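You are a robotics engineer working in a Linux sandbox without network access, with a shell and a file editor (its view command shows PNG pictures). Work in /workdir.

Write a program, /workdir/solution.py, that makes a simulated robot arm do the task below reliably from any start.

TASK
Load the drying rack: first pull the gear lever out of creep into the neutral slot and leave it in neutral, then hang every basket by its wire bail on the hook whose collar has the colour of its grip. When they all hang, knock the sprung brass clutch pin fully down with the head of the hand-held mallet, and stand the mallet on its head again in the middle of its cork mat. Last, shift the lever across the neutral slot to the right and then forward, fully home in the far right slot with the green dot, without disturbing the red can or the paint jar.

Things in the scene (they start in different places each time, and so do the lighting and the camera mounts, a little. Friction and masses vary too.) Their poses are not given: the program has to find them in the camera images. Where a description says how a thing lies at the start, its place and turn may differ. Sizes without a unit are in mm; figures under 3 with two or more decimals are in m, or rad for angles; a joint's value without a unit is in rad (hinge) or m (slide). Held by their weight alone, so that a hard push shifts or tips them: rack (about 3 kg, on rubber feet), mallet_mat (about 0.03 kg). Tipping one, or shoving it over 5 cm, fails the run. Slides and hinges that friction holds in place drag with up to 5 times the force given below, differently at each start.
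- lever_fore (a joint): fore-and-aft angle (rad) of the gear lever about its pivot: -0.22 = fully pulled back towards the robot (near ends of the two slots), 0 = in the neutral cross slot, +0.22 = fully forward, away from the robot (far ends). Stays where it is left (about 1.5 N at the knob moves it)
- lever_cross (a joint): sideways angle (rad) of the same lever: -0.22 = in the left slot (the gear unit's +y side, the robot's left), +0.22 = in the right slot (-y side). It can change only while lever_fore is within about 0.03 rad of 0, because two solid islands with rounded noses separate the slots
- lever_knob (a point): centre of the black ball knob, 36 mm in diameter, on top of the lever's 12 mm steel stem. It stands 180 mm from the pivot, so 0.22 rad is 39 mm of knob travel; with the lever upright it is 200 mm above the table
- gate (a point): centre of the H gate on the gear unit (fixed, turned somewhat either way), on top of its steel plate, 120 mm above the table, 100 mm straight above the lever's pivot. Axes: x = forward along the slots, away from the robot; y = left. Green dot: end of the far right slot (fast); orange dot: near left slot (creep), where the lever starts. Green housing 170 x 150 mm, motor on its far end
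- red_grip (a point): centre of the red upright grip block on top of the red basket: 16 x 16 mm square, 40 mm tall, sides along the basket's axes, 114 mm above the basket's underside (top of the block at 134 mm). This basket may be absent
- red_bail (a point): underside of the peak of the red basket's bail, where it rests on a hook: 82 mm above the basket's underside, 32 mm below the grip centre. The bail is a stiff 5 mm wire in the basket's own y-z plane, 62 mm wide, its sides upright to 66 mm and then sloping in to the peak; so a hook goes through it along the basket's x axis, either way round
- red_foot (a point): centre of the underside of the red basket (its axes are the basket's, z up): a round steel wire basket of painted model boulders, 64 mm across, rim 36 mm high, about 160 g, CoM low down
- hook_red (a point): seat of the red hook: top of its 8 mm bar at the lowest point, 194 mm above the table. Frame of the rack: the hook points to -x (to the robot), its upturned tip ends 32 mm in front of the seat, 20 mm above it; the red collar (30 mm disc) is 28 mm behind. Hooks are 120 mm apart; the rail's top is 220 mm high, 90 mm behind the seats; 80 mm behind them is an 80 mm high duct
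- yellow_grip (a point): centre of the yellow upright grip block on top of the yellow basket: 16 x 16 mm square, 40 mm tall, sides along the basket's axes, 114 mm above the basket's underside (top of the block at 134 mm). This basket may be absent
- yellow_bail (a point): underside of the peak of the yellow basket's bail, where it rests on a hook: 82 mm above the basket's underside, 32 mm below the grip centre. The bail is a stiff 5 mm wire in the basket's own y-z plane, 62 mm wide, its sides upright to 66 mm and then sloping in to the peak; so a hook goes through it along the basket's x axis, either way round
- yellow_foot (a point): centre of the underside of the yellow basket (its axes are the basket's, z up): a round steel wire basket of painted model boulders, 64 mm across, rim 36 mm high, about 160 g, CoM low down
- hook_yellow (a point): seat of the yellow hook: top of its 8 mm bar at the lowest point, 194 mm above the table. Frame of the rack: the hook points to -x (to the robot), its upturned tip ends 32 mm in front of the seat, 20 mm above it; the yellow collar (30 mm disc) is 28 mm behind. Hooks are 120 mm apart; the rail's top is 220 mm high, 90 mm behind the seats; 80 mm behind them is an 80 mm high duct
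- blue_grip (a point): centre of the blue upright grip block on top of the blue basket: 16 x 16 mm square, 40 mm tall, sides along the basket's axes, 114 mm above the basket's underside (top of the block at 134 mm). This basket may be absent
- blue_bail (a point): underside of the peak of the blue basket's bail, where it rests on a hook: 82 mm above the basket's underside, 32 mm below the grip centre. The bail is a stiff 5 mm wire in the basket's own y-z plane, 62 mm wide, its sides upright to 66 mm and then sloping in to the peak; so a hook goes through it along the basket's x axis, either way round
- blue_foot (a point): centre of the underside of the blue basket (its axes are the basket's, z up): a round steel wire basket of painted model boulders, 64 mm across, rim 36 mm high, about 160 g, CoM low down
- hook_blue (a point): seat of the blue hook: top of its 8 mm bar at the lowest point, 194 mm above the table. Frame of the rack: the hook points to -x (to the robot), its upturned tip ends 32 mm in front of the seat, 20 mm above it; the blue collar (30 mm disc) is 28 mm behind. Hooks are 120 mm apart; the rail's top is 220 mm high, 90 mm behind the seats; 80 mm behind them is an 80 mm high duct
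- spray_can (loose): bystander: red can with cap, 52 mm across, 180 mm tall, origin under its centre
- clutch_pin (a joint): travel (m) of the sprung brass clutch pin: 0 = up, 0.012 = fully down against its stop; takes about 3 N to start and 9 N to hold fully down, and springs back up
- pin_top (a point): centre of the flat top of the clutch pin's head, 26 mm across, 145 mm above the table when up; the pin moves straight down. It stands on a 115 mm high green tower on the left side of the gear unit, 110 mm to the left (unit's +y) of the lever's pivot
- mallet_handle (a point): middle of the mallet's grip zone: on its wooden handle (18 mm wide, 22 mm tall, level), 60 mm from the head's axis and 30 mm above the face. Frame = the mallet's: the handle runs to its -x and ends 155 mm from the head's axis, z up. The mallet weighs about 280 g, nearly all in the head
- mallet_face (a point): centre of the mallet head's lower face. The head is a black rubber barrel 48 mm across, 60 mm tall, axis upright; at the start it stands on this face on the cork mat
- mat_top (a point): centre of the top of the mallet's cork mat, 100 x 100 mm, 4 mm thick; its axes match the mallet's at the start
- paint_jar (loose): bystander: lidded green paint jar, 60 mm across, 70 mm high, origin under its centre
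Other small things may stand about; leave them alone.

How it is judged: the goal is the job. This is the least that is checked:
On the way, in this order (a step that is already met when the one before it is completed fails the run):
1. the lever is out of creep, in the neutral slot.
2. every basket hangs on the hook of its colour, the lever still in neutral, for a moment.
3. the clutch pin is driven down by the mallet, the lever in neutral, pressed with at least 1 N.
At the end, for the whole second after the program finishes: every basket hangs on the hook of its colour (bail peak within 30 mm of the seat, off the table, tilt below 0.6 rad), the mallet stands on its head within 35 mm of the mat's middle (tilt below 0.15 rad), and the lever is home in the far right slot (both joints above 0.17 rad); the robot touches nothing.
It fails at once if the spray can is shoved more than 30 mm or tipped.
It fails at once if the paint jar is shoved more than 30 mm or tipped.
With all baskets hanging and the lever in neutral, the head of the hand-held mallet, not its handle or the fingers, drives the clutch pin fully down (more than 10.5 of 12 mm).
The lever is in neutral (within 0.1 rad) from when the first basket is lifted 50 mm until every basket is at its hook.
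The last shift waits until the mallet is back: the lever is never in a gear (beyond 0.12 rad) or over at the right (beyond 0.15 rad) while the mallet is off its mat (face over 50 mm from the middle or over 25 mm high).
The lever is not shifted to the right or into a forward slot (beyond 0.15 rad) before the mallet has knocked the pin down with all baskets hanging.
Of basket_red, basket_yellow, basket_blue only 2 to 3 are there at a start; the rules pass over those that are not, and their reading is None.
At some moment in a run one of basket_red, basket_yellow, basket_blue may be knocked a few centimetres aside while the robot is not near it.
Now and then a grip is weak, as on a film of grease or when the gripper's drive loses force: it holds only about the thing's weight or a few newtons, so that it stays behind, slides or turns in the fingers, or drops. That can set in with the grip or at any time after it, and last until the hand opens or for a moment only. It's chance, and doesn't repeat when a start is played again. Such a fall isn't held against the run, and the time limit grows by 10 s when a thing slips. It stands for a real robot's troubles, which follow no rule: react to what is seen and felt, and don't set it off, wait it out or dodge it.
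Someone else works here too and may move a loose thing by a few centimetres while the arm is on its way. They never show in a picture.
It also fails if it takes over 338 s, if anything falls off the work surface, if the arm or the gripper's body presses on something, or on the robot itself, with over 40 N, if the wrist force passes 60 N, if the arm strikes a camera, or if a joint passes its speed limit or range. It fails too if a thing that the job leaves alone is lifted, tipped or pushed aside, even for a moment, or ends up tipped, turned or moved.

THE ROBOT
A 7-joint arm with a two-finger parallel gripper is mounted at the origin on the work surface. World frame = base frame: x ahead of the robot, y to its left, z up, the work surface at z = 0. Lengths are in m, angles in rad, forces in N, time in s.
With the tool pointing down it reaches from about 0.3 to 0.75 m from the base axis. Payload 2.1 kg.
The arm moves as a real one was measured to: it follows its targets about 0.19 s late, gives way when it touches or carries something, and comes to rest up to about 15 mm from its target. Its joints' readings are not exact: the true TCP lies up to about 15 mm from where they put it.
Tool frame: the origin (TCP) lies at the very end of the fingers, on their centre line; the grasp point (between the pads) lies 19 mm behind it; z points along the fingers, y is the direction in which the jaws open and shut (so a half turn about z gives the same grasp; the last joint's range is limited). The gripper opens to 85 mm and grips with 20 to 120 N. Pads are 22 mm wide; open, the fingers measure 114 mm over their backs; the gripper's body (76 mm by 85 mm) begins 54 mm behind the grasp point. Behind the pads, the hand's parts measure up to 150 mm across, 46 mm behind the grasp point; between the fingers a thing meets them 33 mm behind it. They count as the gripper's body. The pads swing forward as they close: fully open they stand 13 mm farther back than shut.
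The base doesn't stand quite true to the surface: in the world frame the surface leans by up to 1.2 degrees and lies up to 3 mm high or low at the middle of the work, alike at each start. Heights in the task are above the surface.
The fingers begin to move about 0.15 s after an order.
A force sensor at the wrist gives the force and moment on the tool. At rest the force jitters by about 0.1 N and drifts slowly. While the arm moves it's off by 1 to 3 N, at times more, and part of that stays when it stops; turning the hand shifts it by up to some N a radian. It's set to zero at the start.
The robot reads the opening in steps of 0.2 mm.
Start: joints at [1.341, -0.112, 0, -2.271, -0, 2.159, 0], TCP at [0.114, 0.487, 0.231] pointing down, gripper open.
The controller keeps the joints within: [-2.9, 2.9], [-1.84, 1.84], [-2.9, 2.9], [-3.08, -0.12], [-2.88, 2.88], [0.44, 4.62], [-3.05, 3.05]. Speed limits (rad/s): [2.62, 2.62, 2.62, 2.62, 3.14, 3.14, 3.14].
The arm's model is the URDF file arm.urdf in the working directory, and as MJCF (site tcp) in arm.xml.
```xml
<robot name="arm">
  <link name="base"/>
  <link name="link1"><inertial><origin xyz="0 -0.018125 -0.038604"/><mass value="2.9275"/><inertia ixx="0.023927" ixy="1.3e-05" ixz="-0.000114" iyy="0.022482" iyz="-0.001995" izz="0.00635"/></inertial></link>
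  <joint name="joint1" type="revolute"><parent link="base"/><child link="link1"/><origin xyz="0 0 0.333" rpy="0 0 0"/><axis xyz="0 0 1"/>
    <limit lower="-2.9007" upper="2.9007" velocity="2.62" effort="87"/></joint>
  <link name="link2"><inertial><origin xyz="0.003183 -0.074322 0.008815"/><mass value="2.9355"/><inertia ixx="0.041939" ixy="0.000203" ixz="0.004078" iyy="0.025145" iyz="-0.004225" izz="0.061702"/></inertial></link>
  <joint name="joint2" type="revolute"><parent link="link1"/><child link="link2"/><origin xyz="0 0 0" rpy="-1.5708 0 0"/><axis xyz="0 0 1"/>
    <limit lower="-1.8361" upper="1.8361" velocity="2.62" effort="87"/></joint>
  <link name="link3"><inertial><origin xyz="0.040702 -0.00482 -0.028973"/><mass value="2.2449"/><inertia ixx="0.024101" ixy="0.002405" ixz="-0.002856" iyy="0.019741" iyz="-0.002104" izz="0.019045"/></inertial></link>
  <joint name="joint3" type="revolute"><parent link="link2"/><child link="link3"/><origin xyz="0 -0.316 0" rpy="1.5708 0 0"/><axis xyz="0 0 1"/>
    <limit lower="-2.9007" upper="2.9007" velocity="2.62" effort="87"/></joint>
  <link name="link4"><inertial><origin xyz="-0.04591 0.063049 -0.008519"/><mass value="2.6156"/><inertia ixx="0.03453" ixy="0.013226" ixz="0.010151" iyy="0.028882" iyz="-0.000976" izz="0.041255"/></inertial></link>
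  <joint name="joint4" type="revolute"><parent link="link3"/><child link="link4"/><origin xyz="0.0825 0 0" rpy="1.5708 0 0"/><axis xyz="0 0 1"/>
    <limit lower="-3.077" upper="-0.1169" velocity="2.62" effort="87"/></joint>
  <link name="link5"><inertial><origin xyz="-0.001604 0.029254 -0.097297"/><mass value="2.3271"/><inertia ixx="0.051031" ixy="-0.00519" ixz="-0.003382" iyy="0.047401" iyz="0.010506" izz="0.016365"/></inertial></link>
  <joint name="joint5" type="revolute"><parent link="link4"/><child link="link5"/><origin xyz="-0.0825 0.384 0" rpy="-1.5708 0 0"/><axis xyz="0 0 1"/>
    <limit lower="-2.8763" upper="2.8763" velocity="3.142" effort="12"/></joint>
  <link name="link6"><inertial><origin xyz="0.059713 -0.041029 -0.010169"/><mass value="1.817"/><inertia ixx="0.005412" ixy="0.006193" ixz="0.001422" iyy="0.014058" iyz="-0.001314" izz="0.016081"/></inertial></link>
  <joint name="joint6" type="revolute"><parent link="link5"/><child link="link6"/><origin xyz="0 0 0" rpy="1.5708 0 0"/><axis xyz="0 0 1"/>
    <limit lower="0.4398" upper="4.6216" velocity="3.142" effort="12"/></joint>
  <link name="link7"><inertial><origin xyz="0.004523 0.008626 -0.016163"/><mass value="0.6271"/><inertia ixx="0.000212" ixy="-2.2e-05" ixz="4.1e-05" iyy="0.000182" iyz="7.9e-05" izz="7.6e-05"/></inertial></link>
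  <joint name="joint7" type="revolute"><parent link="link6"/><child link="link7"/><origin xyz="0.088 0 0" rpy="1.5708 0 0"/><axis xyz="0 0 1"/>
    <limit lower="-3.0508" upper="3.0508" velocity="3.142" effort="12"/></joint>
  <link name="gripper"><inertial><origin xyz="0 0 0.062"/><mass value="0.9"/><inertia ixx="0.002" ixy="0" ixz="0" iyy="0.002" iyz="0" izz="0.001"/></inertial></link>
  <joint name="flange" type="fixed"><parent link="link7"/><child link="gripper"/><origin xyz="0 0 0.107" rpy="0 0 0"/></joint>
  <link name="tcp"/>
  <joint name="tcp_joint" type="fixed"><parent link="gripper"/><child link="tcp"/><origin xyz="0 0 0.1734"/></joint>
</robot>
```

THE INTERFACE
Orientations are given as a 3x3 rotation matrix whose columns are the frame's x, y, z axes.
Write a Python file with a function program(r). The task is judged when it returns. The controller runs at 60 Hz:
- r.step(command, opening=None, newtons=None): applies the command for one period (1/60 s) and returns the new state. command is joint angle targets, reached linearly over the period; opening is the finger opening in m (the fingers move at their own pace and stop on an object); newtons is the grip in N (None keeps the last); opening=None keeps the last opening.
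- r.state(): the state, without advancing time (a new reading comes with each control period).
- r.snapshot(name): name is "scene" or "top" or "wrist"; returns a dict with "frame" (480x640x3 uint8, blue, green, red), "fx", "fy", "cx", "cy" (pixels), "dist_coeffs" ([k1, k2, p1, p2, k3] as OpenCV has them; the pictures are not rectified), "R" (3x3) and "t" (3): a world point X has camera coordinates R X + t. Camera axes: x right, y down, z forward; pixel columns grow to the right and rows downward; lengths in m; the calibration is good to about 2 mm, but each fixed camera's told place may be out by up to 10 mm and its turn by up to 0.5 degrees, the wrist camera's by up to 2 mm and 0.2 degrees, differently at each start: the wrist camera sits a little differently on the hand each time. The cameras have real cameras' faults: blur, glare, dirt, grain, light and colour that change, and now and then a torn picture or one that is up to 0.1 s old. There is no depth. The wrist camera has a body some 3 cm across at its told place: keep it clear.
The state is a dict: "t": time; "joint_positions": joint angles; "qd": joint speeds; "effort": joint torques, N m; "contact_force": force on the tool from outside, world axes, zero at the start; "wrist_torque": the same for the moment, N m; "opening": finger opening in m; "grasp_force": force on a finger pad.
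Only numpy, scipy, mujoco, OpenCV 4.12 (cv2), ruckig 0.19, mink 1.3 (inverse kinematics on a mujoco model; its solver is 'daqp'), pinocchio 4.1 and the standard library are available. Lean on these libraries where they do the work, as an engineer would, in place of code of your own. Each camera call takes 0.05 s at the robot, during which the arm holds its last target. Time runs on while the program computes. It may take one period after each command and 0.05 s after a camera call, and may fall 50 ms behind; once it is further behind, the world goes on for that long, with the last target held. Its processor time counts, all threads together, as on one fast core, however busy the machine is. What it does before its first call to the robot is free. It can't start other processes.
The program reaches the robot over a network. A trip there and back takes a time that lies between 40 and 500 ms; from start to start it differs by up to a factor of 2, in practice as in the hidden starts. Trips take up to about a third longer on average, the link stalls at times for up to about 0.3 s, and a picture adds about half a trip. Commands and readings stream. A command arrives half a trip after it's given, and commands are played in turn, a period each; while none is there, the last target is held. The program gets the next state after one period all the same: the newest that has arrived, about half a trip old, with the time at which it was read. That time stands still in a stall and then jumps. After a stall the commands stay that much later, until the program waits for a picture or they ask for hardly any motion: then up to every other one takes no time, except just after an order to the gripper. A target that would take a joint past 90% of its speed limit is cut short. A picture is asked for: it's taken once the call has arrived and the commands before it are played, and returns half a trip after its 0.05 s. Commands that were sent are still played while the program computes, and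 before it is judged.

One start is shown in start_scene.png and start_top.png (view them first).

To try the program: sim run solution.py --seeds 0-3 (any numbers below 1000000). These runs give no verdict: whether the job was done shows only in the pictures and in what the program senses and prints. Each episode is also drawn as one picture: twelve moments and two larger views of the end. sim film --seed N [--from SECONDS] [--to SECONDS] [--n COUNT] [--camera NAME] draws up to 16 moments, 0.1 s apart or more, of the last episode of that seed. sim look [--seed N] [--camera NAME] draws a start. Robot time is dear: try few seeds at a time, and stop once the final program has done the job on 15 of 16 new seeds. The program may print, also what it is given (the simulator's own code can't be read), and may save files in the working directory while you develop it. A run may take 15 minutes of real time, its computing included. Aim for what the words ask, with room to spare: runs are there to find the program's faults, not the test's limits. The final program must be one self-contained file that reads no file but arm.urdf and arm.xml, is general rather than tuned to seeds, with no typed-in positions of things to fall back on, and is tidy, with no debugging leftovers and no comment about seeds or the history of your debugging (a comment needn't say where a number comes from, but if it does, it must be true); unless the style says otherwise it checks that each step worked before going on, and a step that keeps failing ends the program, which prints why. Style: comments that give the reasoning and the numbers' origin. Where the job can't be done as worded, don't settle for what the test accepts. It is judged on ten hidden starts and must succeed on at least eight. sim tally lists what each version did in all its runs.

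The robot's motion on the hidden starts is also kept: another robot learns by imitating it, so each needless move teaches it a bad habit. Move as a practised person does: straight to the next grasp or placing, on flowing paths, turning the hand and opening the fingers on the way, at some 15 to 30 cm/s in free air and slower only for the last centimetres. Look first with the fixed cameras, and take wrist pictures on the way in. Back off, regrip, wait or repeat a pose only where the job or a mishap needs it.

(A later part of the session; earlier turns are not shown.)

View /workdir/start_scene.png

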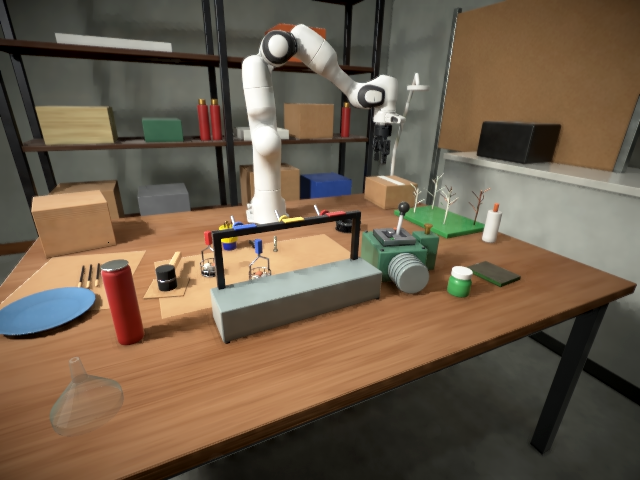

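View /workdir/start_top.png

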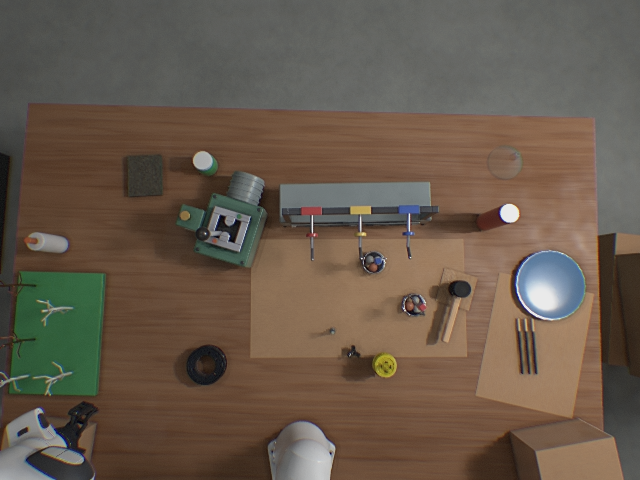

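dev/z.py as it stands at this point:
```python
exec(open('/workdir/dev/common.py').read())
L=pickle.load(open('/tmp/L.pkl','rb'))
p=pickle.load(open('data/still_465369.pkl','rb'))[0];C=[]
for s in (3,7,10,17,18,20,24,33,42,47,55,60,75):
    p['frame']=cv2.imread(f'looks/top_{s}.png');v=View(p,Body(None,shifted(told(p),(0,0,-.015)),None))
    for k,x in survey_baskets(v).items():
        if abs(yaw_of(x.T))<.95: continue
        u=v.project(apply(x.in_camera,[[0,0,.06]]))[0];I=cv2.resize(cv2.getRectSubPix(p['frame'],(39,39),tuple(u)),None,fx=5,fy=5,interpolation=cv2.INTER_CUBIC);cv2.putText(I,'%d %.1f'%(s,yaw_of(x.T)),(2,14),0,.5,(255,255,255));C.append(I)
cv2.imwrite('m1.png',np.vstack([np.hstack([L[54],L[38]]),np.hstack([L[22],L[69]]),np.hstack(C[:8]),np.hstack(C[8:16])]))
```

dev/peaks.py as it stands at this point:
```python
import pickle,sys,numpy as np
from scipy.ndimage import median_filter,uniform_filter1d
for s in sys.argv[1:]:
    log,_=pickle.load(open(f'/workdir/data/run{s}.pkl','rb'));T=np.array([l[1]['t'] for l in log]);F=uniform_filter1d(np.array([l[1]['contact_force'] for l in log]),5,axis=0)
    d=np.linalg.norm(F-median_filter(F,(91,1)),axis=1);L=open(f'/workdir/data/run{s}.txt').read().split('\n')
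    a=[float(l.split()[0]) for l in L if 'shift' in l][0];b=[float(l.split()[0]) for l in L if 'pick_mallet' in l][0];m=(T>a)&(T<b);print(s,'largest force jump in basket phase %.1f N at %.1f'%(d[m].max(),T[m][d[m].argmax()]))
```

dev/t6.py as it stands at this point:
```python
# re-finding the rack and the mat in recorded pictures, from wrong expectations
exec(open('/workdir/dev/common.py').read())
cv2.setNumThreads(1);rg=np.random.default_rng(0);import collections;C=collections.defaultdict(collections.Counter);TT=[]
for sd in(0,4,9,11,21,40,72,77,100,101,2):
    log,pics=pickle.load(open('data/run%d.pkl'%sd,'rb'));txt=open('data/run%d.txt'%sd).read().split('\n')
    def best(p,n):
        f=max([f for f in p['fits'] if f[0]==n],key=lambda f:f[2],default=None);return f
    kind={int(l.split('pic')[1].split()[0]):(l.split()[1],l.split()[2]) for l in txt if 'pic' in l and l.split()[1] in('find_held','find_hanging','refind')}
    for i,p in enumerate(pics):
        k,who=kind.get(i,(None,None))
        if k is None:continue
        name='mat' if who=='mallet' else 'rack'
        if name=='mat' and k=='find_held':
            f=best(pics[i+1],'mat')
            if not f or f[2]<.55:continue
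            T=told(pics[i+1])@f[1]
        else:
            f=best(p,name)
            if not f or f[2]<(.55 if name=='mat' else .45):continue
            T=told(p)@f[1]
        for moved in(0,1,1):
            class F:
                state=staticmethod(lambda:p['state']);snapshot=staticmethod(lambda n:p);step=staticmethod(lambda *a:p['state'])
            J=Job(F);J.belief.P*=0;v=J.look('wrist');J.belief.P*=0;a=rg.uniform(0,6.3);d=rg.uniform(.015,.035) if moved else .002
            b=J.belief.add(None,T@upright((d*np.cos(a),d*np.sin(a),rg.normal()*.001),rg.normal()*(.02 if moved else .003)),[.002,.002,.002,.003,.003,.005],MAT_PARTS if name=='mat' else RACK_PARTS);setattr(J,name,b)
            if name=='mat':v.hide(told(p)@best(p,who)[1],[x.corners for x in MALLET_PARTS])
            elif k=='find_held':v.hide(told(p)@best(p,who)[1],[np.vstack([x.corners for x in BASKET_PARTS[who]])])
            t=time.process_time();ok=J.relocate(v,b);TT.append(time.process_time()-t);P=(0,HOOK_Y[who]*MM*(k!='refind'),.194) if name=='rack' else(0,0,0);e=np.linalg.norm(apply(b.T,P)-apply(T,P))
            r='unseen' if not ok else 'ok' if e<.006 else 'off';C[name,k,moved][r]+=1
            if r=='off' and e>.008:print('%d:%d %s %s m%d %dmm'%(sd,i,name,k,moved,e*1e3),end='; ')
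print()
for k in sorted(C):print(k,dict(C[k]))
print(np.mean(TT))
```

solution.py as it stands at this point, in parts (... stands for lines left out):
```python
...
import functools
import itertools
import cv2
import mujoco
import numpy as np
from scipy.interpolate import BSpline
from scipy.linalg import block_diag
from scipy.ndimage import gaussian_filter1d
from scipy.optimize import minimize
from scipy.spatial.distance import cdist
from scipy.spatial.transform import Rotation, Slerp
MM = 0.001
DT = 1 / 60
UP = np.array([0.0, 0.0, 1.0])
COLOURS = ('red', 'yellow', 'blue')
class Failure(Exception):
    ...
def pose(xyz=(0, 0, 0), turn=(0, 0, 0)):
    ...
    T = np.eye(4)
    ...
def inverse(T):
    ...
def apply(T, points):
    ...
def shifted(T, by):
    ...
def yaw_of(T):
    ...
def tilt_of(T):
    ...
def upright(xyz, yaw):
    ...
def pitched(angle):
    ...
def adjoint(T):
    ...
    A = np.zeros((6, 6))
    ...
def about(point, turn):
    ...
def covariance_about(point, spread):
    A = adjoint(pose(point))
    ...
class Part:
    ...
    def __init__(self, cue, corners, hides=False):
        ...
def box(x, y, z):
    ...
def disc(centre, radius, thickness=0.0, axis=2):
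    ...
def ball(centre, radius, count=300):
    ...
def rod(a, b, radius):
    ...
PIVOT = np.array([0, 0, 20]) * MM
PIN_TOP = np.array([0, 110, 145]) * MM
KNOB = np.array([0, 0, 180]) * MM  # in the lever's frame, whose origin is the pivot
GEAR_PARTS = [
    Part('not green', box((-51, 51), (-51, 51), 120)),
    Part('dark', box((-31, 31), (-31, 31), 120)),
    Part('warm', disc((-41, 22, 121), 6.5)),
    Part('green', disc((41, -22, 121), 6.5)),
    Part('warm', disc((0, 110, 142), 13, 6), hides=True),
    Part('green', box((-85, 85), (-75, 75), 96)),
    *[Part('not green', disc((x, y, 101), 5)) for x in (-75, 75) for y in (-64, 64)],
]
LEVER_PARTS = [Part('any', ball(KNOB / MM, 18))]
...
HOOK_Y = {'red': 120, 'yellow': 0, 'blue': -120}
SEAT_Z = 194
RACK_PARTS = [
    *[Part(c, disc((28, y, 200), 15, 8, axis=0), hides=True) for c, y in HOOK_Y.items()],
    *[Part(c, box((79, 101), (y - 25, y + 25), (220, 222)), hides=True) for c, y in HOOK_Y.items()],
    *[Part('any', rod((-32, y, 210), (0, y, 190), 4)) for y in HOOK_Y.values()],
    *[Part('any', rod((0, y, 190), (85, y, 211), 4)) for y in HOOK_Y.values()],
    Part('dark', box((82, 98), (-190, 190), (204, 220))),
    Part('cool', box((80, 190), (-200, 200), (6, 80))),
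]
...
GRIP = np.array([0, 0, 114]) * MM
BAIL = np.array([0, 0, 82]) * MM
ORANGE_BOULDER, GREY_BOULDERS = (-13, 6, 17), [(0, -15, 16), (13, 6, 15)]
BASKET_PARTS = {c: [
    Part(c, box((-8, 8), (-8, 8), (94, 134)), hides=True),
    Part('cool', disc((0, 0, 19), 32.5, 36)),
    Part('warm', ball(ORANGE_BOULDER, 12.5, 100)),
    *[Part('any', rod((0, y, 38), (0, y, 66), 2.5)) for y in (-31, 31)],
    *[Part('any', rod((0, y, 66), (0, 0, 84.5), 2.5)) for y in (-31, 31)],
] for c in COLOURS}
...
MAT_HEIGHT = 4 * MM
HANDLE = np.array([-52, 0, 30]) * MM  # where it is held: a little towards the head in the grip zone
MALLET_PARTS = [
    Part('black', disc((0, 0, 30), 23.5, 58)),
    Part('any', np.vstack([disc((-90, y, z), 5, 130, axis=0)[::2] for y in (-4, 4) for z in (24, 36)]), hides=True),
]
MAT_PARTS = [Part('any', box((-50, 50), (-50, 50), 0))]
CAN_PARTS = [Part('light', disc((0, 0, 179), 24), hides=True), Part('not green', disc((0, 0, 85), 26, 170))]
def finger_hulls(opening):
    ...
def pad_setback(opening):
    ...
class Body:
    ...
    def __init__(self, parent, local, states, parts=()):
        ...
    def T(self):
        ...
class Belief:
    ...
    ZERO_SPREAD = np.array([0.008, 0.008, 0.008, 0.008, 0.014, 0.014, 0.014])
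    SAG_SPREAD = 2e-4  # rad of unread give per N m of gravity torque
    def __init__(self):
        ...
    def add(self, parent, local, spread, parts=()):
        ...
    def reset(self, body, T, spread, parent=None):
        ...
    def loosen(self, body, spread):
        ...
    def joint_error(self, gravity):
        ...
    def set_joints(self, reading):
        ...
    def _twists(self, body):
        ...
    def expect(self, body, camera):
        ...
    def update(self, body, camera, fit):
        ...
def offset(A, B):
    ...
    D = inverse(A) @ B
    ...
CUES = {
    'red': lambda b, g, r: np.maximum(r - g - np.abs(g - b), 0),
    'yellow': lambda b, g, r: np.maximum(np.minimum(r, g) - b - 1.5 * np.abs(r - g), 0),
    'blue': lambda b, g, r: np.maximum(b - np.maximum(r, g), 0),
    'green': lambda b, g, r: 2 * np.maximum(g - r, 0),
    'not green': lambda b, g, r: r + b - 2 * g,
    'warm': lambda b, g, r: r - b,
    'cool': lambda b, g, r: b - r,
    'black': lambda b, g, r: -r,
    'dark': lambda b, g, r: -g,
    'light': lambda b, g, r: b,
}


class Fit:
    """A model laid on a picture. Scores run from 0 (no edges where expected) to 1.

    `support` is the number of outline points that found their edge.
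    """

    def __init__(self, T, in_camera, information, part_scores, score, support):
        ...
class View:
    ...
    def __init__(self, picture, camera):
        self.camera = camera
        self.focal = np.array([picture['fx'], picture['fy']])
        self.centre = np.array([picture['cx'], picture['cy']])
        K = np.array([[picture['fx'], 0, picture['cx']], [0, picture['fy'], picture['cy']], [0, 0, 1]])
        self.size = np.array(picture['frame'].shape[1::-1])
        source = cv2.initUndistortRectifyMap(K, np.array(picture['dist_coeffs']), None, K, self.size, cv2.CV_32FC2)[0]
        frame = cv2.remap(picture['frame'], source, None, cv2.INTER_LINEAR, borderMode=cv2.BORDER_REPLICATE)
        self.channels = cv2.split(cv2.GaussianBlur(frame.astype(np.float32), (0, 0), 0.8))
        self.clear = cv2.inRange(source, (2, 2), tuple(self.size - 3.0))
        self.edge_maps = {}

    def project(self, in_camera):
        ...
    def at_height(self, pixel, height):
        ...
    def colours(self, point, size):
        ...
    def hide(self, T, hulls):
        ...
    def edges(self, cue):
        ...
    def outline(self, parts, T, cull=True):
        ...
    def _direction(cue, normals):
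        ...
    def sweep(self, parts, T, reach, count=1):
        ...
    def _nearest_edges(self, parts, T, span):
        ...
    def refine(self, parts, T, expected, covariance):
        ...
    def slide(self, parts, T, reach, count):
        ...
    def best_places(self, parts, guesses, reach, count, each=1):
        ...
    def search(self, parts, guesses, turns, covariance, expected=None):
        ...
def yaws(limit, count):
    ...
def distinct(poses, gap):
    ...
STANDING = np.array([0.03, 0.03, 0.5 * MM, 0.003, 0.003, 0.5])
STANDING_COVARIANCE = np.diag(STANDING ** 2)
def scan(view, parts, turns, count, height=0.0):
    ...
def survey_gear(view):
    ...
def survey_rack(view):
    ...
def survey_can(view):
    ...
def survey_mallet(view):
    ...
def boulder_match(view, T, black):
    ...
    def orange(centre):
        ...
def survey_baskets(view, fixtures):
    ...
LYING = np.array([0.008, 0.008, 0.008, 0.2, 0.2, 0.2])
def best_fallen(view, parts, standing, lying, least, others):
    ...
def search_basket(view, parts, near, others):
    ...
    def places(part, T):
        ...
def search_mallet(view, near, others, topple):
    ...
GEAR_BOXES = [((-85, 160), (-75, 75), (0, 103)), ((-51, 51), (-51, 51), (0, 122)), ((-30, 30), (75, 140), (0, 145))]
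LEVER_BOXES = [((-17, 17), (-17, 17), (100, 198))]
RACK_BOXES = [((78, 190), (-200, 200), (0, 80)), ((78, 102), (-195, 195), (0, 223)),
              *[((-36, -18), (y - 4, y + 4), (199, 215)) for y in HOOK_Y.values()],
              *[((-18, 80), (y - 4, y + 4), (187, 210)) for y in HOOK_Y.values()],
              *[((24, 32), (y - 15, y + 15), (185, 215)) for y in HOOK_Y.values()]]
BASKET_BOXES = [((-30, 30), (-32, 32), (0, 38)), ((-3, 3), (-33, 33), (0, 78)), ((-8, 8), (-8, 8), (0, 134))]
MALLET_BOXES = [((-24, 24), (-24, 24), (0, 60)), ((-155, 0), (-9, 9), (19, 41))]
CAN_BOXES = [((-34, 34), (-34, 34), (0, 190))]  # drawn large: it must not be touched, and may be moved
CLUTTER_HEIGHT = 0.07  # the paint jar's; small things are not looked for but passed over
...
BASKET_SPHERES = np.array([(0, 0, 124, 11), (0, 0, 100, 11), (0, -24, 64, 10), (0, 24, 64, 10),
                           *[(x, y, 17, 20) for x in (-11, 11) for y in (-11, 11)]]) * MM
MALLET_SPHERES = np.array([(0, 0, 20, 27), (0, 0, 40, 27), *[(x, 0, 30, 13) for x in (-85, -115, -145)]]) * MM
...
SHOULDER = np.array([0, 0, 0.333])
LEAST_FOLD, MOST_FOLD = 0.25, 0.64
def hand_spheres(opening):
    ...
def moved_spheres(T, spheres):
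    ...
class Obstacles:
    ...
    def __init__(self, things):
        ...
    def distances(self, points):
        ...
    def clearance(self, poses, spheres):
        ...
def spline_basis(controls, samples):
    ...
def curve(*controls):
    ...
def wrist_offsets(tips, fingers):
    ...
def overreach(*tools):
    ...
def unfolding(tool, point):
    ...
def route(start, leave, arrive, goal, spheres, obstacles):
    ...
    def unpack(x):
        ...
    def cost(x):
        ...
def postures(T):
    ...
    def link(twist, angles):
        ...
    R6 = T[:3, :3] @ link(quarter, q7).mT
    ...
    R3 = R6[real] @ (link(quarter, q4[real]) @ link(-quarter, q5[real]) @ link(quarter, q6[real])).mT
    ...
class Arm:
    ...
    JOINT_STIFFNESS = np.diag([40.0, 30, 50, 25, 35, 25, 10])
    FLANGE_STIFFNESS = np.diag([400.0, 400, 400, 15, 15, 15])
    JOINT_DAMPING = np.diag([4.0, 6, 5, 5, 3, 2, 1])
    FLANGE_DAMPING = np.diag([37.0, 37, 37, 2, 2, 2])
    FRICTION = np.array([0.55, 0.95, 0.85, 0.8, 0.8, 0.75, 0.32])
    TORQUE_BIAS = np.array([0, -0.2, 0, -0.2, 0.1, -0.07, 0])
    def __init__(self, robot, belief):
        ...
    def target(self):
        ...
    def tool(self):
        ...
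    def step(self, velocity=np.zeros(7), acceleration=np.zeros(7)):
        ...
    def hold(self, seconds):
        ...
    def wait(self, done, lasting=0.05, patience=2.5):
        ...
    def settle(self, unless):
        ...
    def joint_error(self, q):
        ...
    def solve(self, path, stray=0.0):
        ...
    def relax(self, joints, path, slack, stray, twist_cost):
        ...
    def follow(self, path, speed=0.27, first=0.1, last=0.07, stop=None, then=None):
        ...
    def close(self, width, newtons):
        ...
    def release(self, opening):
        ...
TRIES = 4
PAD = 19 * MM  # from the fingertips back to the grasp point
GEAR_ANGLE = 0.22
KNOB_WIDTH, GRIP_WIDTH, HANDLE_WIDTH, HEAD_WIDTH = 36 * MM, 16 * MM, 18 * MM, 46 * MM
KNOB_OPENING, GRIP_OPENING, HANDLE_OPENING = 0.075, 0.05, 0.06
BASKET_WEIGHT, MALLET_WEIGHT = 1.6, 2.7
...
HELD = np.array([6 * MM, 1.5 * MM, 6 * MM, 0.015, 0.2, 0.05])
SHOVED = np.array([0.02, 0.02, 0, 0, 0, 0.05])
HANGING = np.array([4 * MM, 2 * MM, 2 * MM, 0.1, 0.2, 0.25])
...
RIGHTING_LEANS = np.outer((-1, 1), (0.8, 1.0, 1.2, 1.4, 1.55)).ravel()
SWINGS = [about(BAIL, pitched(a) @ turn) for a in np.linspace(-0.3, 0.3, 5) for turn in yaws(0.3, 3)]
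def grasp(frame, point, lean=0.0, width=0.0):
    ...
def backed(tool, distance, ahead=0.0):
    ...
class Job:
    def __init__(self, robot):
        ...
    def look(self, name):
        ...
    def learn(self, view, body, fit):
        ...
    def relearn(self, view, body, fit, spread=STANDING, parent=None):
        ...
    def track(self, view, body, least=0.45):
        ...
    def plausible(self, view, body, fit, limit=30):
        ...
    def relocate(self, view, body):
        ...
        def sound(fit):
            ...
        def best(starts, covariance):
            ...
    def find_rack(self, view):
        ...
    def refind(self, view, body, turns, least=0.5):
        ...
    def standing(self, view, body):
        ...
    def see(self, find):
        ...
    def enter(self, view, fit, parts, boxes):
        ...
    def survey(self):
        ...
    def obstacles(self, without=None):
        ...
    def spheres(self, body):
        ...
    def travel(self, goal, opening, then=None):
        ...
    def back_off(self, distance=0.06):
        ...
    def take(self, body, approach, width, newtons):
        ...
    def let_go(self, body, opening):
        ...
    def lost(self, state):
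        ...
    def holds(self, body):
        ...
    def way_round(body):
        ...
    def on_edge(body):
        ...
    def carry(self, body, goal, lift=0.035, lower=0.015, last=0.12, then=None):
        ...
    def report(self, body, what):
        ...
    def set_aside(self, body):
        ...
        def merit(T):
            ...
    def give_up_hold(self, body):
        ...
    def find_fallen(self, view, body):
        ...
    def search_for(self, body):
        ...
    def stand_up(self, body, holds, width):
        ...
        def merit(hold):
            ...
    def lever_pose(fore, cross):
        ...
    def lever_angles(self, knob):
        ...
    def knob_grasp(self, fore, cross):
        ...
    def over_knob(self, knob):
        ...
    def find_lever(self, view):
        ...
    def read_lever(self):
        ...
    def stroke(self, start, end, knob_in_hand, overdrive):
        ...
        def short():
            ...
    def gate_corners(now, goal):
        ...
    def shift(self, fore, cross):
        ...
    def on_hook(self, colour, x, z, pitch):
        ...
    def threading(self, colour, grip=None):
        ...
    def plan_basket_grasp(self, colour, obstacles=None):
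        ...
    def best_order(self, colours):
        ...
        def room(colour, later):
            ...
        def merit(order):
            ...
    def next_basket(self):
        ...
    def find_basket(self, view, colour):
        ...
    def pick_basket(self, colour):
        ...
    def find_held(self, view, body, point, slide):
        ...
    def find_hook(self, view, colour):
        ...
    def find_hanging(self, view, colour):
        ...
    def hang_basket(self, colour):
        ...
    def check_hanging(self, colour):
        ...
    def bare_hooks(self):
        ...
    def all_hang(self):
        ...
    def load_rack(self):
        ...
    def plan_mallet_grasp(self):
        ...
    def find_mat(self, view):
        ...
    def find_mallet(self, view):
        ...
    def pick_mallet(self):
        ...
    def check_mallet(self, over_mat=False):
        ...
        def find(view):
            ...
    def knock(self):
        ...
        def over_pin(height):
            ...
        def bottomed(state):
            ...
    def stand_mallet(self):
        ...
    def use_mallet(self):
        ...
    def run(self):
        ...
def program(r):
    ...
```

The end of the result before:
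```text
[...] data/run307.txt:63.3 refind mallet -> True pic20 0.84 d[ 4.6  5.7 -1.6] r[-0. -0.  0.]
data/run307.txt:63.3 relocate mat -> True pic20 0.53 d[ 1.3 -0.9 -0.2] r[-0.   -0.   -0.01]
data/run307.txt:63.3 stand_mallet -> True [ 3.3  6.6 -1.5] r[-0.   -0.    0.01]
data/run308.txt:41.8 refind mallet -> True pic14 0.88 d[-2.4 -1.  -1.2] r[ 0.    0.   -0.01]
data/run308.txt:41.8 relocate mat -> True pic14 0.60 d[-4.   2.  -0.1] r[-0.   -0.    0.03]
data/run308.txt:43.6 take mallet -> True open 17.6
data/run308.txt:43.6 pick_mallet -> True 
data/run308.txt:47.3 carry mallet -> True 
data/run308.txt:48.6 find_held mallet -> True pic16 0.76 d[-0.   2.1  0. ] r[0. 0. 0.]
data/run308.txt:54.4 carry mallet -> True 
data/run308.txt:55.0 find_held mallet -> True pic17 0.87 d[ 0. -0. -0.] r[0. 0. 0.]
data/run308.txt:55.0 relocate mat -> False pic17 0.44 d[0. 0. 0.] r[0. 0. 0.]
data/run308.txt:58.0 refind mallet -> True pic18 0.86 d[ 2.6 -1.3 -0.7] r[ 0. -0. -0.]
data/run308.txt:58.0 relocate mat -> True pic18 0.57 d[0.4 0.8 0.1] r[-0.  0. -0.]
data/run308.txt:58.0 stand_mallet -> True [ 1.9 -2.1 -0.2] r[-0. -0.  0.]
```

```bash
cd /workdir && export OMP_NUM_THREADS=1 && cat dev/pv.py dev/common.py; python dev/pv.py 314:4,8,9,10,20,22; cat > dev/fz.py <<'EOF'
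exec(open('/workdir/dev/common.py').read())
import sys
B=Belief()
for s in sys.argv[1:]:
    log,pics=pickle.load(open(f'data/run{s}.pkl','rb'))
    F=np.array([l[1]['contact_force'] for l in log]);k=np.linalg.norm(F,axis=1).argmax();print(s)
    for i in range(k-24,k+14,2):
        st=log[i][1];B.set_joints(st['joint_positions']);print('%.2f'%st['t'],(B.hand.T[:3,3]*1e3).round(1),F[i].round(1),round(st['opening']*1e3,1),round(st['grasp_force']))
EOF
python dev/fz.py 307; grep -E "knock|stroke" data/run307.txt
```

View /workdir/m1.png

```text
exec(open('/workdir/dev/common.py').read())
PARTS=dict(gear=GEAR_PARTS,rack=RACK_PARTS,lever=LEVER_PARTS,mallet=MALLET_PARTS,mat=MAT_PARTS,can=CAN_PARTS,**BASKET_PARTS)
L=[]
for a in sys.argv[1:]:
    sd,ids=a.split(':');log,pics=pickle.load(open('data/run%s.pkl'%sd,'rb'))
    for i in map(int,ids.split(',')):
        p=pics[i];v=View(p,Body(None,np.eye(4),None));B=Belief();B.set_joints(p['state']['joint_positions'])
        if p['name']=='wrist':v.hide(inverse(told(p))@B.hand.T,finger_hulls(p['state']['opening']))
        I=canvas(v,1)
        for n in {f[0] for f in p['fits']}:
            f=max([f for f in p['fits'] if f[0]==n],key=lambda f:f[2]);draw(I,v,PARTS[n],f[1],1)
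        cv2.putText(I,'%s:%d'%(sd,i),(15,30),0,.8,(255,255,255),2);L.append(cv2.resize(I,(512,384),interpolation=cv2.INTER_AREA))
sheet(L,min(3,len(L)),'m1.png')
import pickle,glob,time,sys
src=''.join(open(f).read() for f in sorted(glob.glob('/workdir/src/*.py')))
exec(compile(src,'/workdir/solution.py','exec'))
open('/workdir/solution.py','w').write(src)
np.set_printoptions(precision=3,suppress=True,linewidth=190)
def draw(img,view,parts,T,k=1,col=(0,255,0)):
    for part,_,px,n in view.outline(parts,T):
        for p,q in zip((px+.5)*k-.5,n):
            t=np.array([-q[1],q[0]])*k*.9
            cv2.line(img,tuple(((p-t)*16).astype(int).tolist()),tuple(((p+t)*16).astype(int).tolist()),col,1,cv2.LINE_AA,4)
def canvas(view,k=1):
    I=cv2.resize(cv2.merge(view.channels),None,fx=k,fy=k,interpolation=cv2.INTER_CUBIC).clip(0,255).astype(np.uint8)
    cv2.drawContours(I,cv2.findContours(cv2.resize(view.clear,None,fx=k,fy=k),cv2.RETR_LIST,1)[0],-1,(255,0,255),1);return I
def sheet(L,n,f):
    L=list(L)
    while len(L)%n:L.append(L[0]*0)
    cv2.imwrite(f,np.vstack([np.hstack(L[i:i+n]) for i in range(0,len(L),n)]))
def told(p):
    T=np.eye(4);T[:3,:3]=p['R'];T[:3,3]=p['t'];return inverse(T)
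def show(T): return '%s r%s'%(np.round(T[:3,3]*1e3,1),np.round(cv2.Rodrigues(T[:3,:3])[0].ravel(),3))
307
54.75 [306.7 339.  185.9] [ 3.  -0.3 -1.6] 17.2 54
54.78 [306.6 338.8 182. ] [ 3.1 -1.1 -1.1] 17.2 54
54.82 [306.5 338.6 178. ] [ 3.  -0.6 -1.6] 17.2 54
54.85 [306.5 338.5 174.1] [ 2.9 -1.1 -1.7] 17.2 54
54.88 [306.4 338.3 170.1] [ 3.  -1.4 -1.7] 17.2 54
54.92 [306.3 338.2 166.1] [ 3.1 -0.8 -1.7] 17.2 54
54.93 [306.2 338.1 164.1] [ 2.9 -0.9 -1.8] 17.2 54
54.93 [306.2 338.1 164.1] [ 2.9 -0.9 -1.8] 17.2 54
54.93 [306.2 338.1 164.1] [ 2.9 -0.9 -1.8] 17.2 54
54.97 [306.1 338.1 160.1] [ 2.9 -1.1 -1.4] 17.2 54
55.00 [306.  338.  156.1] [ 1.4 -2.   1.6] 17.2 55
55.03 [306.1 338.1 152.4] [ 0.6 -2.4  3. ] 17.2 55
55.13 [306.7 338.8 143.2] [-29.5 -18.4  45.6] 17.2 63
55.25 [307.9 341.8 143.1] [-1.5 -3.1  8.2] 17.2 55
55.29 [308.2 342.4 142.1] [-25.3 -17.2  38.8] 17.2 61
55.33 [307.9 342.5 142. ] [-17.7 -14.   30.6] 17.2 60
55.36 [307.7 342.3 142.2] [-9.3 -8.4 18.7] 17.2 58
55.39 [307.7 342.3 142.1] [-9.5 -8.1 19.4] 17.2 58
55.42 [307.7 342.3 141.9] [-13.7 -10.3  24.7] 17.2 58
6.2 stroke -> True drag [4. 4.] at [-0.012 -0.217]
7.2 stroke -> True drag [4. 4.] at [-0.013 -0.011]
55.1 knock -> True face [  0.6   0.2 -14.4] r[-0. -0.  0.] F[-29.47  -18.426  45.614]
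70.3 stroke -> True drag [4. 4.] at [-0.016  0.21 ]
71.4 stroke -> True drag [4. 4.] at [0.212 0.218]
```

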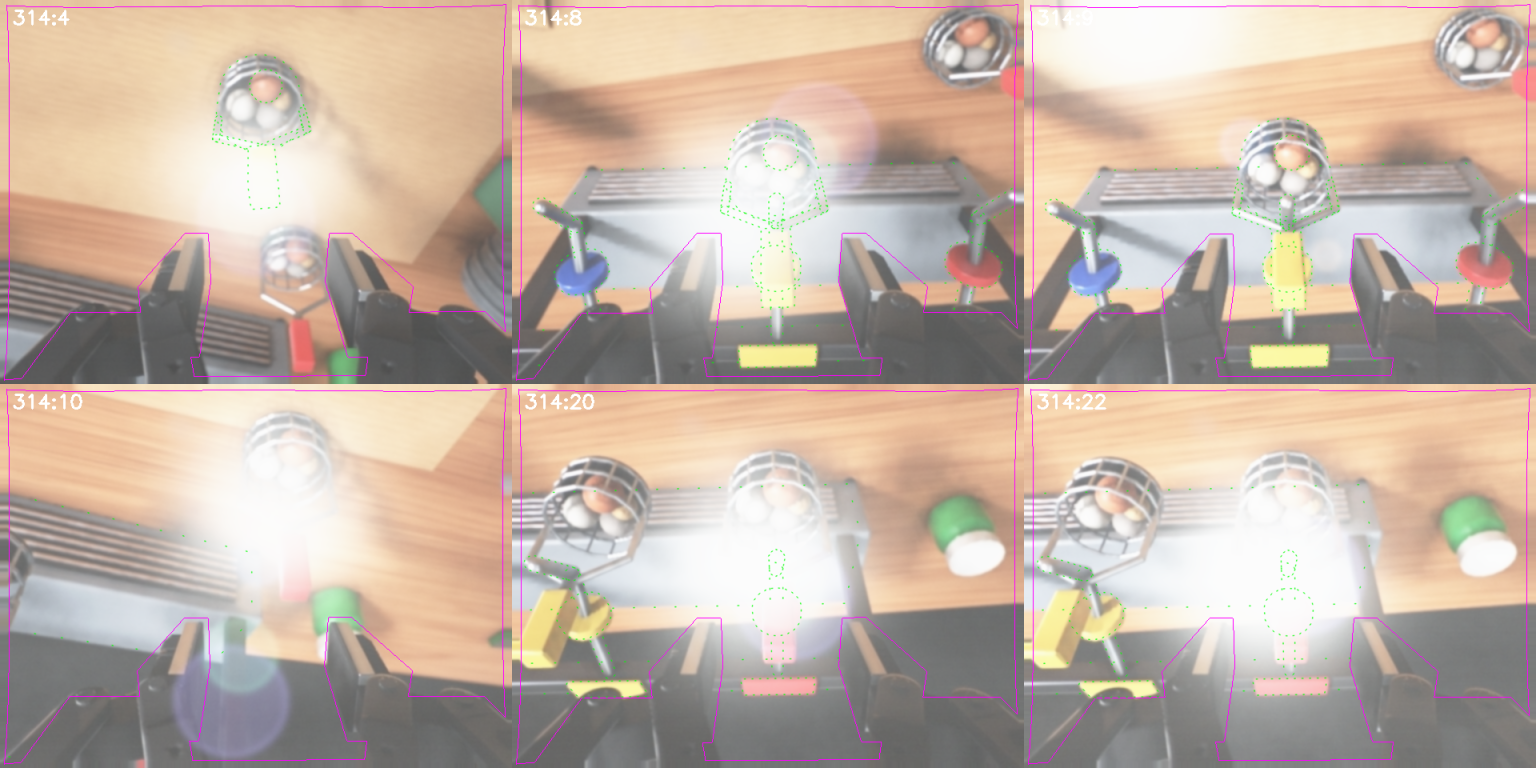

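```bash
cd /workdir && export OMP_NUM_THREADS=1 && cat > /tmp/g.py <<'EOF'
exec(open('/workdir/dev/common.py').read())
log,pics=pickle.load(open('data/run314.pkl','rb'))
L=[]
for i in (4,7,8,10,20,26):
    I=cv2.GaussianBlur(pics[i]['frame'].astype(np.float32),(0,0),.8)
    small=cv2.resize(I.min(2),None,fx=.25,fy=.25,interpolation=cv2.INTER_AREA)
    veil=cv2.resize(cv2.blur(cv2.erode(small,np.ones((7,7))),(7,7)),(640,480))
    print(i,veil.max(),I.max(),np.percentile(veil,[5,50,95]))
    g=1/np.clip((255-veil)/100,.1,1)
    J=(255-(255-I)*g[...,None]).clip(0,255).astype(np.uint8)
    cv2.drawContours(J,cv2.findContours((veil>240).astype(np.uint8),cv2.RETR_LIST,1)[0],-1,(255,0,0),1)
    L.append(cv2.resize(J,(512,384)))
sheet(L,3,'m1.png')
print(pics[20]['frame'][60:330:12,330])
EOF
python /tmp/g.py
```

View /workdir/m1.png

```text
4 247.37335 252.0 [ 83.283 150.608 215.505]
7 238.34607 252.0 [ 86.845 132.672 212.587]
8 248.52423 252.0 [ 92.564 134.041 223.1  ]
10 250.16386 252.0 [102.168 147.222 231.394]
20 251.96764 252.0 [102.76  141.789 238.243]
26 249.74 252.0 [ 97.496 139.416 237.004]
[[182 214 245]
 [173 199 232]
 [201 204 210]
 [192 196 201]
 [205 216 238]
 [247 248 252]
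 [246 250 252]
 [240 247 252]
 [246 247 248]
 [251 251 252]
 [249 249 249]
 [250 250 250]
 [252 251 251]
 [252 252 252]
 [252 252 252]
 [252 252 252]
 [252 252 252]
 [251 251 252]
 [249 249 252]
 [246 246 252]
 [243 243 252]
 [231 227 250]
 [225 219 250]]
```

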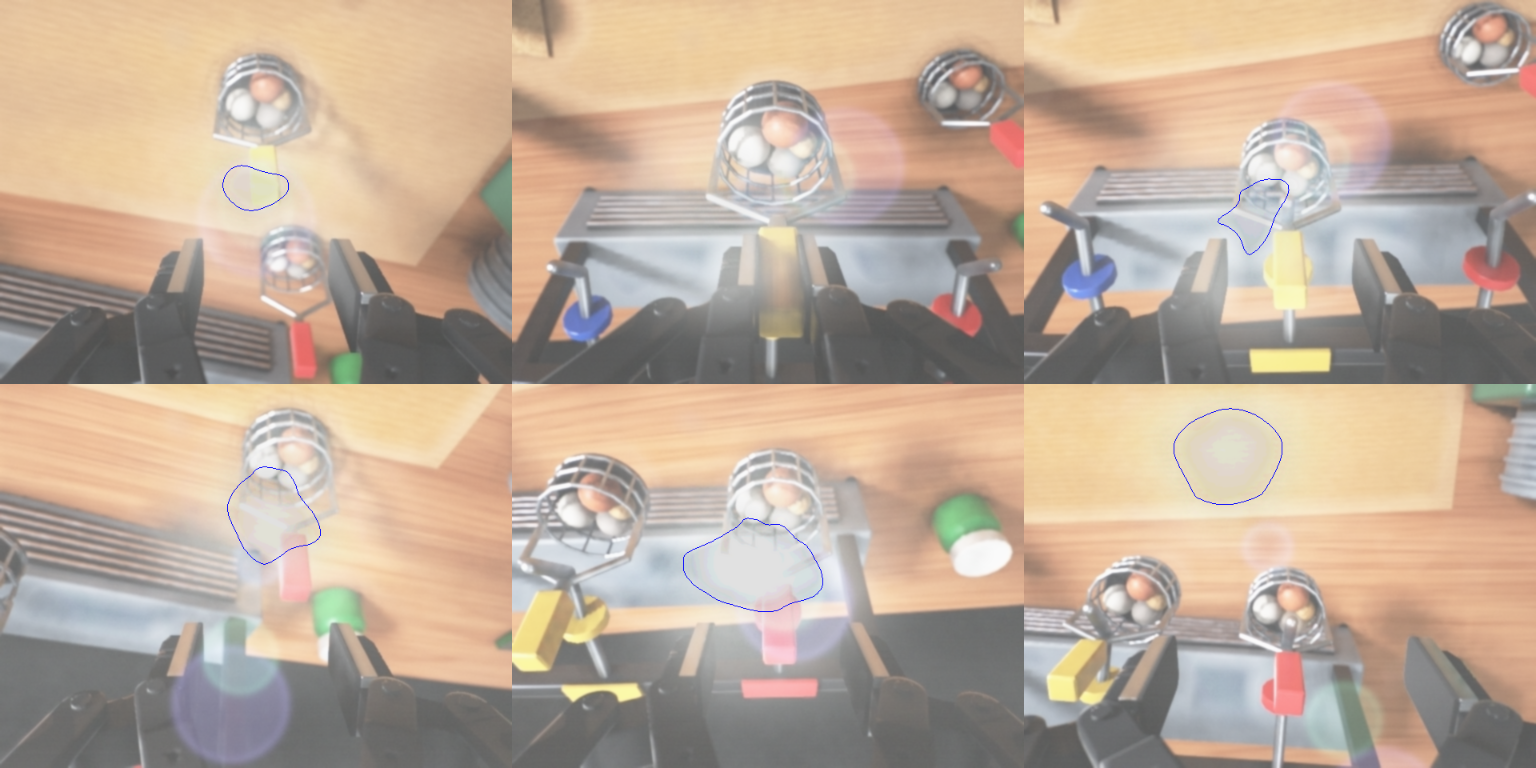

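```bash
cd /workdir && export OMP_NUM_THREADS=1 && cp solution.py /tmp/old_solution.py && cat > /tmp/e.py <<'EOF'
exec(open('dev/ed.py').read())
edit('src/d_vision.py',
('''class Fit:''','''def unglare(image):
    """Restore the contrast under a bloom of glare; also returns a mask of what is not whited out.

    Glare blends the picture towards white, and the darkest values nearby tell by how much.
    """
    darkest = cv2.resize(image, None, fx=0.25, fy=0.25, interpolation=cv2.INTER_AREA).min(2)
    veil = cv2.resize(cv2.blur(cv2.erode(darkest, np.ones((7, 7))), (7, 7)), image.shape[1::-1])
    gain = 1 / np.clip((254 - veil) / 110, 0.07, 1)
    return [254 - (254 - channel) * gain for channel in cv2.split(image)], veil < 247


class Fit:'''),
('''        self.channels = cv2.split(cv2.GaussianBlur(frame.astype(np.float32), (0, 0), 0.8))
        self.clear = cv2.inRange(source, (2, 2), tuple(self.size - 3.0))
''','''        self.channels, visible = unglare(cv2.GaussianBlur(frame.astype(np.float32), (0, 0), 0.8))
        self.clear = cv2.inRange(source, (2, 2), tuple(self.size - 3.0)) * visible
'''))
EOF
python /tmp/e.py
cat > dev/t7.py <<'EOF'
# scores of recorded fits with and without the glare correction
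exec(open('/workdir/dev/common.py').read())
import collections
cv2.setNumThreads(1)
PARTS=dict(gear=GEAR_PARTS,rack=RACK_PARTS,lever=LEVER_PARTS,mallet=MALLET_PARTS,mat=MAT_PARTS,can=CAN_PARTS,**BASKET_PARTS)
new=unglare;old=lambda I:(cv2.split(I),True)
S=collections.defaultdict(list);E=[]
for sd in (0,2,4,9,11,21,40,72,77,100,101,211,215,307,308,314):
    log,pics=pickle.load(open('data/run%d.pkl'%sd,'rb'));first=True
    for i,p in enumerate(pics[:28]):
        V=[]
        for unglare in (old,new):
            v=View(p,Body(None,told(p),None));B=Belief();B.set_joints(p['state']['joint_positions'])
            if p['name']=='wrist':v.hide(B.hand.T,finger_hulls(p['state']['opening']))
            V.append(v)
        fits=p['fits']
        if sd==314 and i in(10,12,14,20,22,24): fits=fits+[f for f in pics[i+1]['fits'] if f[0]=='red']
        for n in {f[0] for f in fits}:
            f=max([f for f in fits if f[0]==n],key=lambda f:f[2]);T=told(p)@f[1]
            s=[v.refine(PARTS[n],T,T,np.diag([.003]*3+[.03]*3)**2).score for v in V]
            if max(s)>.42: S[p['name'],'basket' if n in COLOURS else n].append(s)
            if abs(s[0]-s[1])>.06 and (s[1]<s[0] or s[0]<.5): print(sd,i,n,np.round(s,2),end='; ')
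            if n=='rack' and p['name']=='wrist' and first and f[2]>.45:
                first=False
                for c in COLOURS:
                    if c in {f[0] for f in fits}: continue
                    seat=T@pose(np.array([0,HOOK_Y[c],SEAT_Z])*MM)@pose(-BAIL)
                    E.append([v.search(BASKET_PARTS[c],[seat],SWINGS,covariance_about(BAIL,HANGING),seat).score for v in V])
print()
for k in sorted(S):print(k,len(S[k]),np.percentile(S[k],[0,10,50],axis=0).T.round(2).tolist())
print('empty hooks',np.max(E,0),len(E))
t=time.process_time();[View(p,Body(None,told(p),None)) for _ in range(10)];print((time.process_time()-t)/10)
EOF
python dev/t7.py; cat dev/t2.py; python dev/t2.py 2>&1 | tail -15
```

```text
314 4 yellow [0.46 0.65]; 314 7 yellow [0.45 0.6 ]; 314 8 yellow [0.34 0.58]; 314 10 red [0.24 0.59]; 314 10 rack [0.46 0.53]; 314 12 red [0.25 0.6 ]; 314 14 red [0.25 0.59]; 314 20 red [0.23 0.56]; 314 20 rack [0.4 0.5]; 314 22 red [0.19 0.53]; 314 22 rack [0.37 0.48]; 314 24 red [0.25 0.56]; 314 24 rack [0.39 0.48]; 
('top', 'basket') 145 [[0.55, 0.7, 0.78], [0.55, 0.7, 0.78]]
('top', 'can') 16 [[0.61, 0.78, 0.85], [0.74, 0.8, 0.85]]
('top', 'gear') 23 [[0.73, 0.74, 0.84], [0.73, 0.74, 0.84]]
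('top', 'mallet') 23 [[0.76, 0.87, 0.92], [0.77, 0.88, 0.92]]
('top', 'rack') 48 [[0.72, 0.76, 0.79], [0.74, 0.76, 0.79]]
('wrist', 'basket') 128 [[0.19, 0.54, 0.64], [0.51, 0.58, 0.64]]
('wrist', 'gear') 62 [[0.64, 0.7, 0.77], [0.64, 0.7, 0.77]]
('wrist', 'lever') 62 [[0.78, 0.82, 0.88], [0.78, 0.82, 0.87]]
('wrist', 'mallet') 63 [[0.7, 0.81, 0.87], [0.7, 0.82, 0.87]]
('wrist', 'mat') 29 [[0.43, 0.44, 0.55], [0.42, 0.44, 0.55]]
('wrist', 'rack') 111 [[0.37, 0.44, 0.52], [0.42, 0.45, 0.52]]
empty hooks [0.402 0.403] 32
0.0076351598999998774
exec(open('/workdir/dev/common.py').read())
cv2.setNumThreads(1)
p=pickle.load(open('data/still_465369.pkl','rb'))[0]
DBG=[];L={};LAY={}
for s in range(80):
    p['frame']=cv2.imread(f'looks/top_{s}.png');t=time.process_time();v=View(p,Body(None,shifted(told(p),(0,0,-.015)),None))
    g,r,c,m=survey_gear(v),survey_rack(v),survey_can(v),survey_mallet(v);b=survey_baskets(v,Obstacles([(g.T,GEAR_BOXES),(r.T,RACK_BOXES),(m.T,MALLET_BOXES)]));LAY[s]=(g.T,r.T,c.T,m.T,{k:x.T for k,x in b.items()});t=time.process_time()-t
    f=lambda x:'%.2f(%d %d %.1f)'%(x.score,*(x.T[:2,3]*100),yaw_of(x.T))
    print(s,'' if c.score>.6 and c.T[1,3]<-.25 else 'CAN%.2f %s'%(c.score,c.T[:2,3]),' '.join('%s%d %.1f'%(k[0],x.score*100,yaw_of(x.T)) for k,x in b.items()),end=' | ')
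    I=canvas(v,2)
    for P,x in [(GEAR_PARTS,g),(RACK_PARTS,r),(CAN_PARTS,c),(MALLET_PARTS,m)]+[(BASKET_PARTS[k],x) for k,x in b.items()]:draw(I,v,P,x.T,2)
    cv2.putText(I,str(s)+' '+' '.join(b),(300,740),0,1,(255,255,255),2);L[s]=I[300:760,280:1060]
pickle.dump(L,open('/tmp/L.pkl','wb'))
pickle.dump(LAY,open('data/lay.pkl','wb'))
print('\nDBG',sorted(DBG)[:12],sorted(DBG,key=lambda x:x[1])[:12]);print('N',''.join(str(len(l[4])) for l in LAY.values()))
0  b76 -0.5 y85 0.3 r71 -1.0 | 1  b79 -0.5 y69 0.3 r82 0.5 | 2  b79 0.0 y66 0.2 r66 1.0 | 3  y82 0.5 r69 1.0 | 4  y68 0.8 b71 0.1 | 5  y78 0.0 b83 -0.4 r83 0.9 | 6  y72 -0.5 b71 -0.3 r72 0.9 | 7  y71 -0.0 b78 -0.6 r79 -0.3 | 8  r73 -0.5 b73 -0.8 y72 0.0 | 9  b72 0.6 r66 0.2 | 10  r80 -0.0 b72 0.6 y79 0.3 | 11  b63 -0.2 y76 0.4 | 12  r75 -0.1 b75 0.7 | 13  r66 0.5 y65 -0.4 | 14  b68 0.5 y77 0.3 | 15  b77 0.4 r74 0.6 | 16  r80 -0.6 y73 0.0 | 17  b79 -0.1 r78 0.7 y80 -0.3 | 18  b73 0.0 y81 0.6 r79 0.6 | 19  b67 -0.2 r65 0.2 y67 -0.2 | 20  b71 0.4 r74 -0.3 | 21  b76 0.1 r77 -0.1 y80 -0.8 | 22  y72 -0.4 b70 -0.3 r75 -0.0 | 23  y80 0.1 r75 0.6 | 24  b80 0.3 r81 -1.2 y70 -0.2 | 25  b76 -0.4 r59 -0.1 y65 0.2 | 26  r73 0.0 b80 0.6 | 27  b82 0.4 y73 -0.6 r80 0.1 | 28  b75 0.1 y77 0.3 | 29  y69 -0.0 r74 0.8 b73 -0.4 | 30  b82 0.4 r71 0.5 | 31  b71 0.1 y72 -0.4 r66 -0.3 | 32  b75 0.7 y68 -0.2 | 33  r73 0.1 b79 -0.5 | 34  y66 -0.6 b71 0.0 | 35  r75 -0.3 b75 -0.8 | 36  b78 0.2 y76 -0.4 r80 0.6 | 37  y79 0.6 b74 0.4 r79 -0.6 | 38  b76 0.4 r75 0.1 | 39  b79 -0.6 y60 0.8 r65 -0.2 | 40  b80 -0.6 r81 -0.8 y74 0.7 | 41  r78 0.1 y76 -1.0 | 42  b83 -0.3 y78 -0.6 r74 0.2 | 43  b81 0.5 r83 -0.4 y78 0.4 | 44  b81 0.4 y77 0.3 r78 -0.0 | 45  b71 -0.5 y77 0.4 | 46  b79 0.3 r74 -0.8 | 47  b75 -1.1 y79 0.3 r71 0.7 | 48  r82 -0.4 b73 0.3 | 49  r74 0.3 b74 0.1 | 50  b79 -0.2 y78 0.7 r78 -0.5 | 51  r78 -0.1 y58 -0.2 b74 0.2 | 52  b78 0.6 r73 -0.5 y73 -0.2 | 53  y79 0.4 b79 -0.7 r79 0.5 | 54  r84 -0.3 y80 0.5 | 55  b70 0.2 r80 -0.4 | 56  b75 0.3 r76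 0.6 y72 -0.3 | 57  y76 -0.6 r70 1.0 b76 0.6 | 58  r81 -0.5 b76 -0.8 | 59  y73 -0.4 r70 -0.3 b74 -0.8 | 60  b73 0.1 r74 0.3 | 61  b69 0.5 y76 0.5 r69 0.5 | 62  b72 -0.1 y72 0.2 r72 -0.0 | 63  b79 0.4 y81 -0.8 | 64  b75 0.5 r82 -0.7 | 65  b74 1.2 y68 0.2 r69 0.3 | 66  r73 0.4 y67 -0.3 b75 -0.0 | 67  b72 -0.0 y70 0.4 | 68  y76 0.1 r71 0.7 b79 -0.5 | 69  r70 0.2 b64 -0.0 y67 0.2 | 70  r77 -0.5 y79 -0.5 | 71  b73 -0.3 y79 0.2 | 72  b75 -0.1 y64 0.1 r54 -0.0 | 73  b76 -0.6 r82 0.5 y77 -0.3 | 74  b66 -0.2 r71 0.8 | 75  b73 1.0 y73 0.9 r73 -0.3 | 76  b72 0.5 y66 -0.4 r73 -0.3 | 77  y84 -0.3 b80 -0.6 r77 -0.0 | 78  b77 -0.3 r81 0.4 | 79  b77 -0.8 r77 -0.6 y76 0.7 | 
DBG [] []
N 33322333323222222333233233232323222233233233322322333322332323322332332233233323
```

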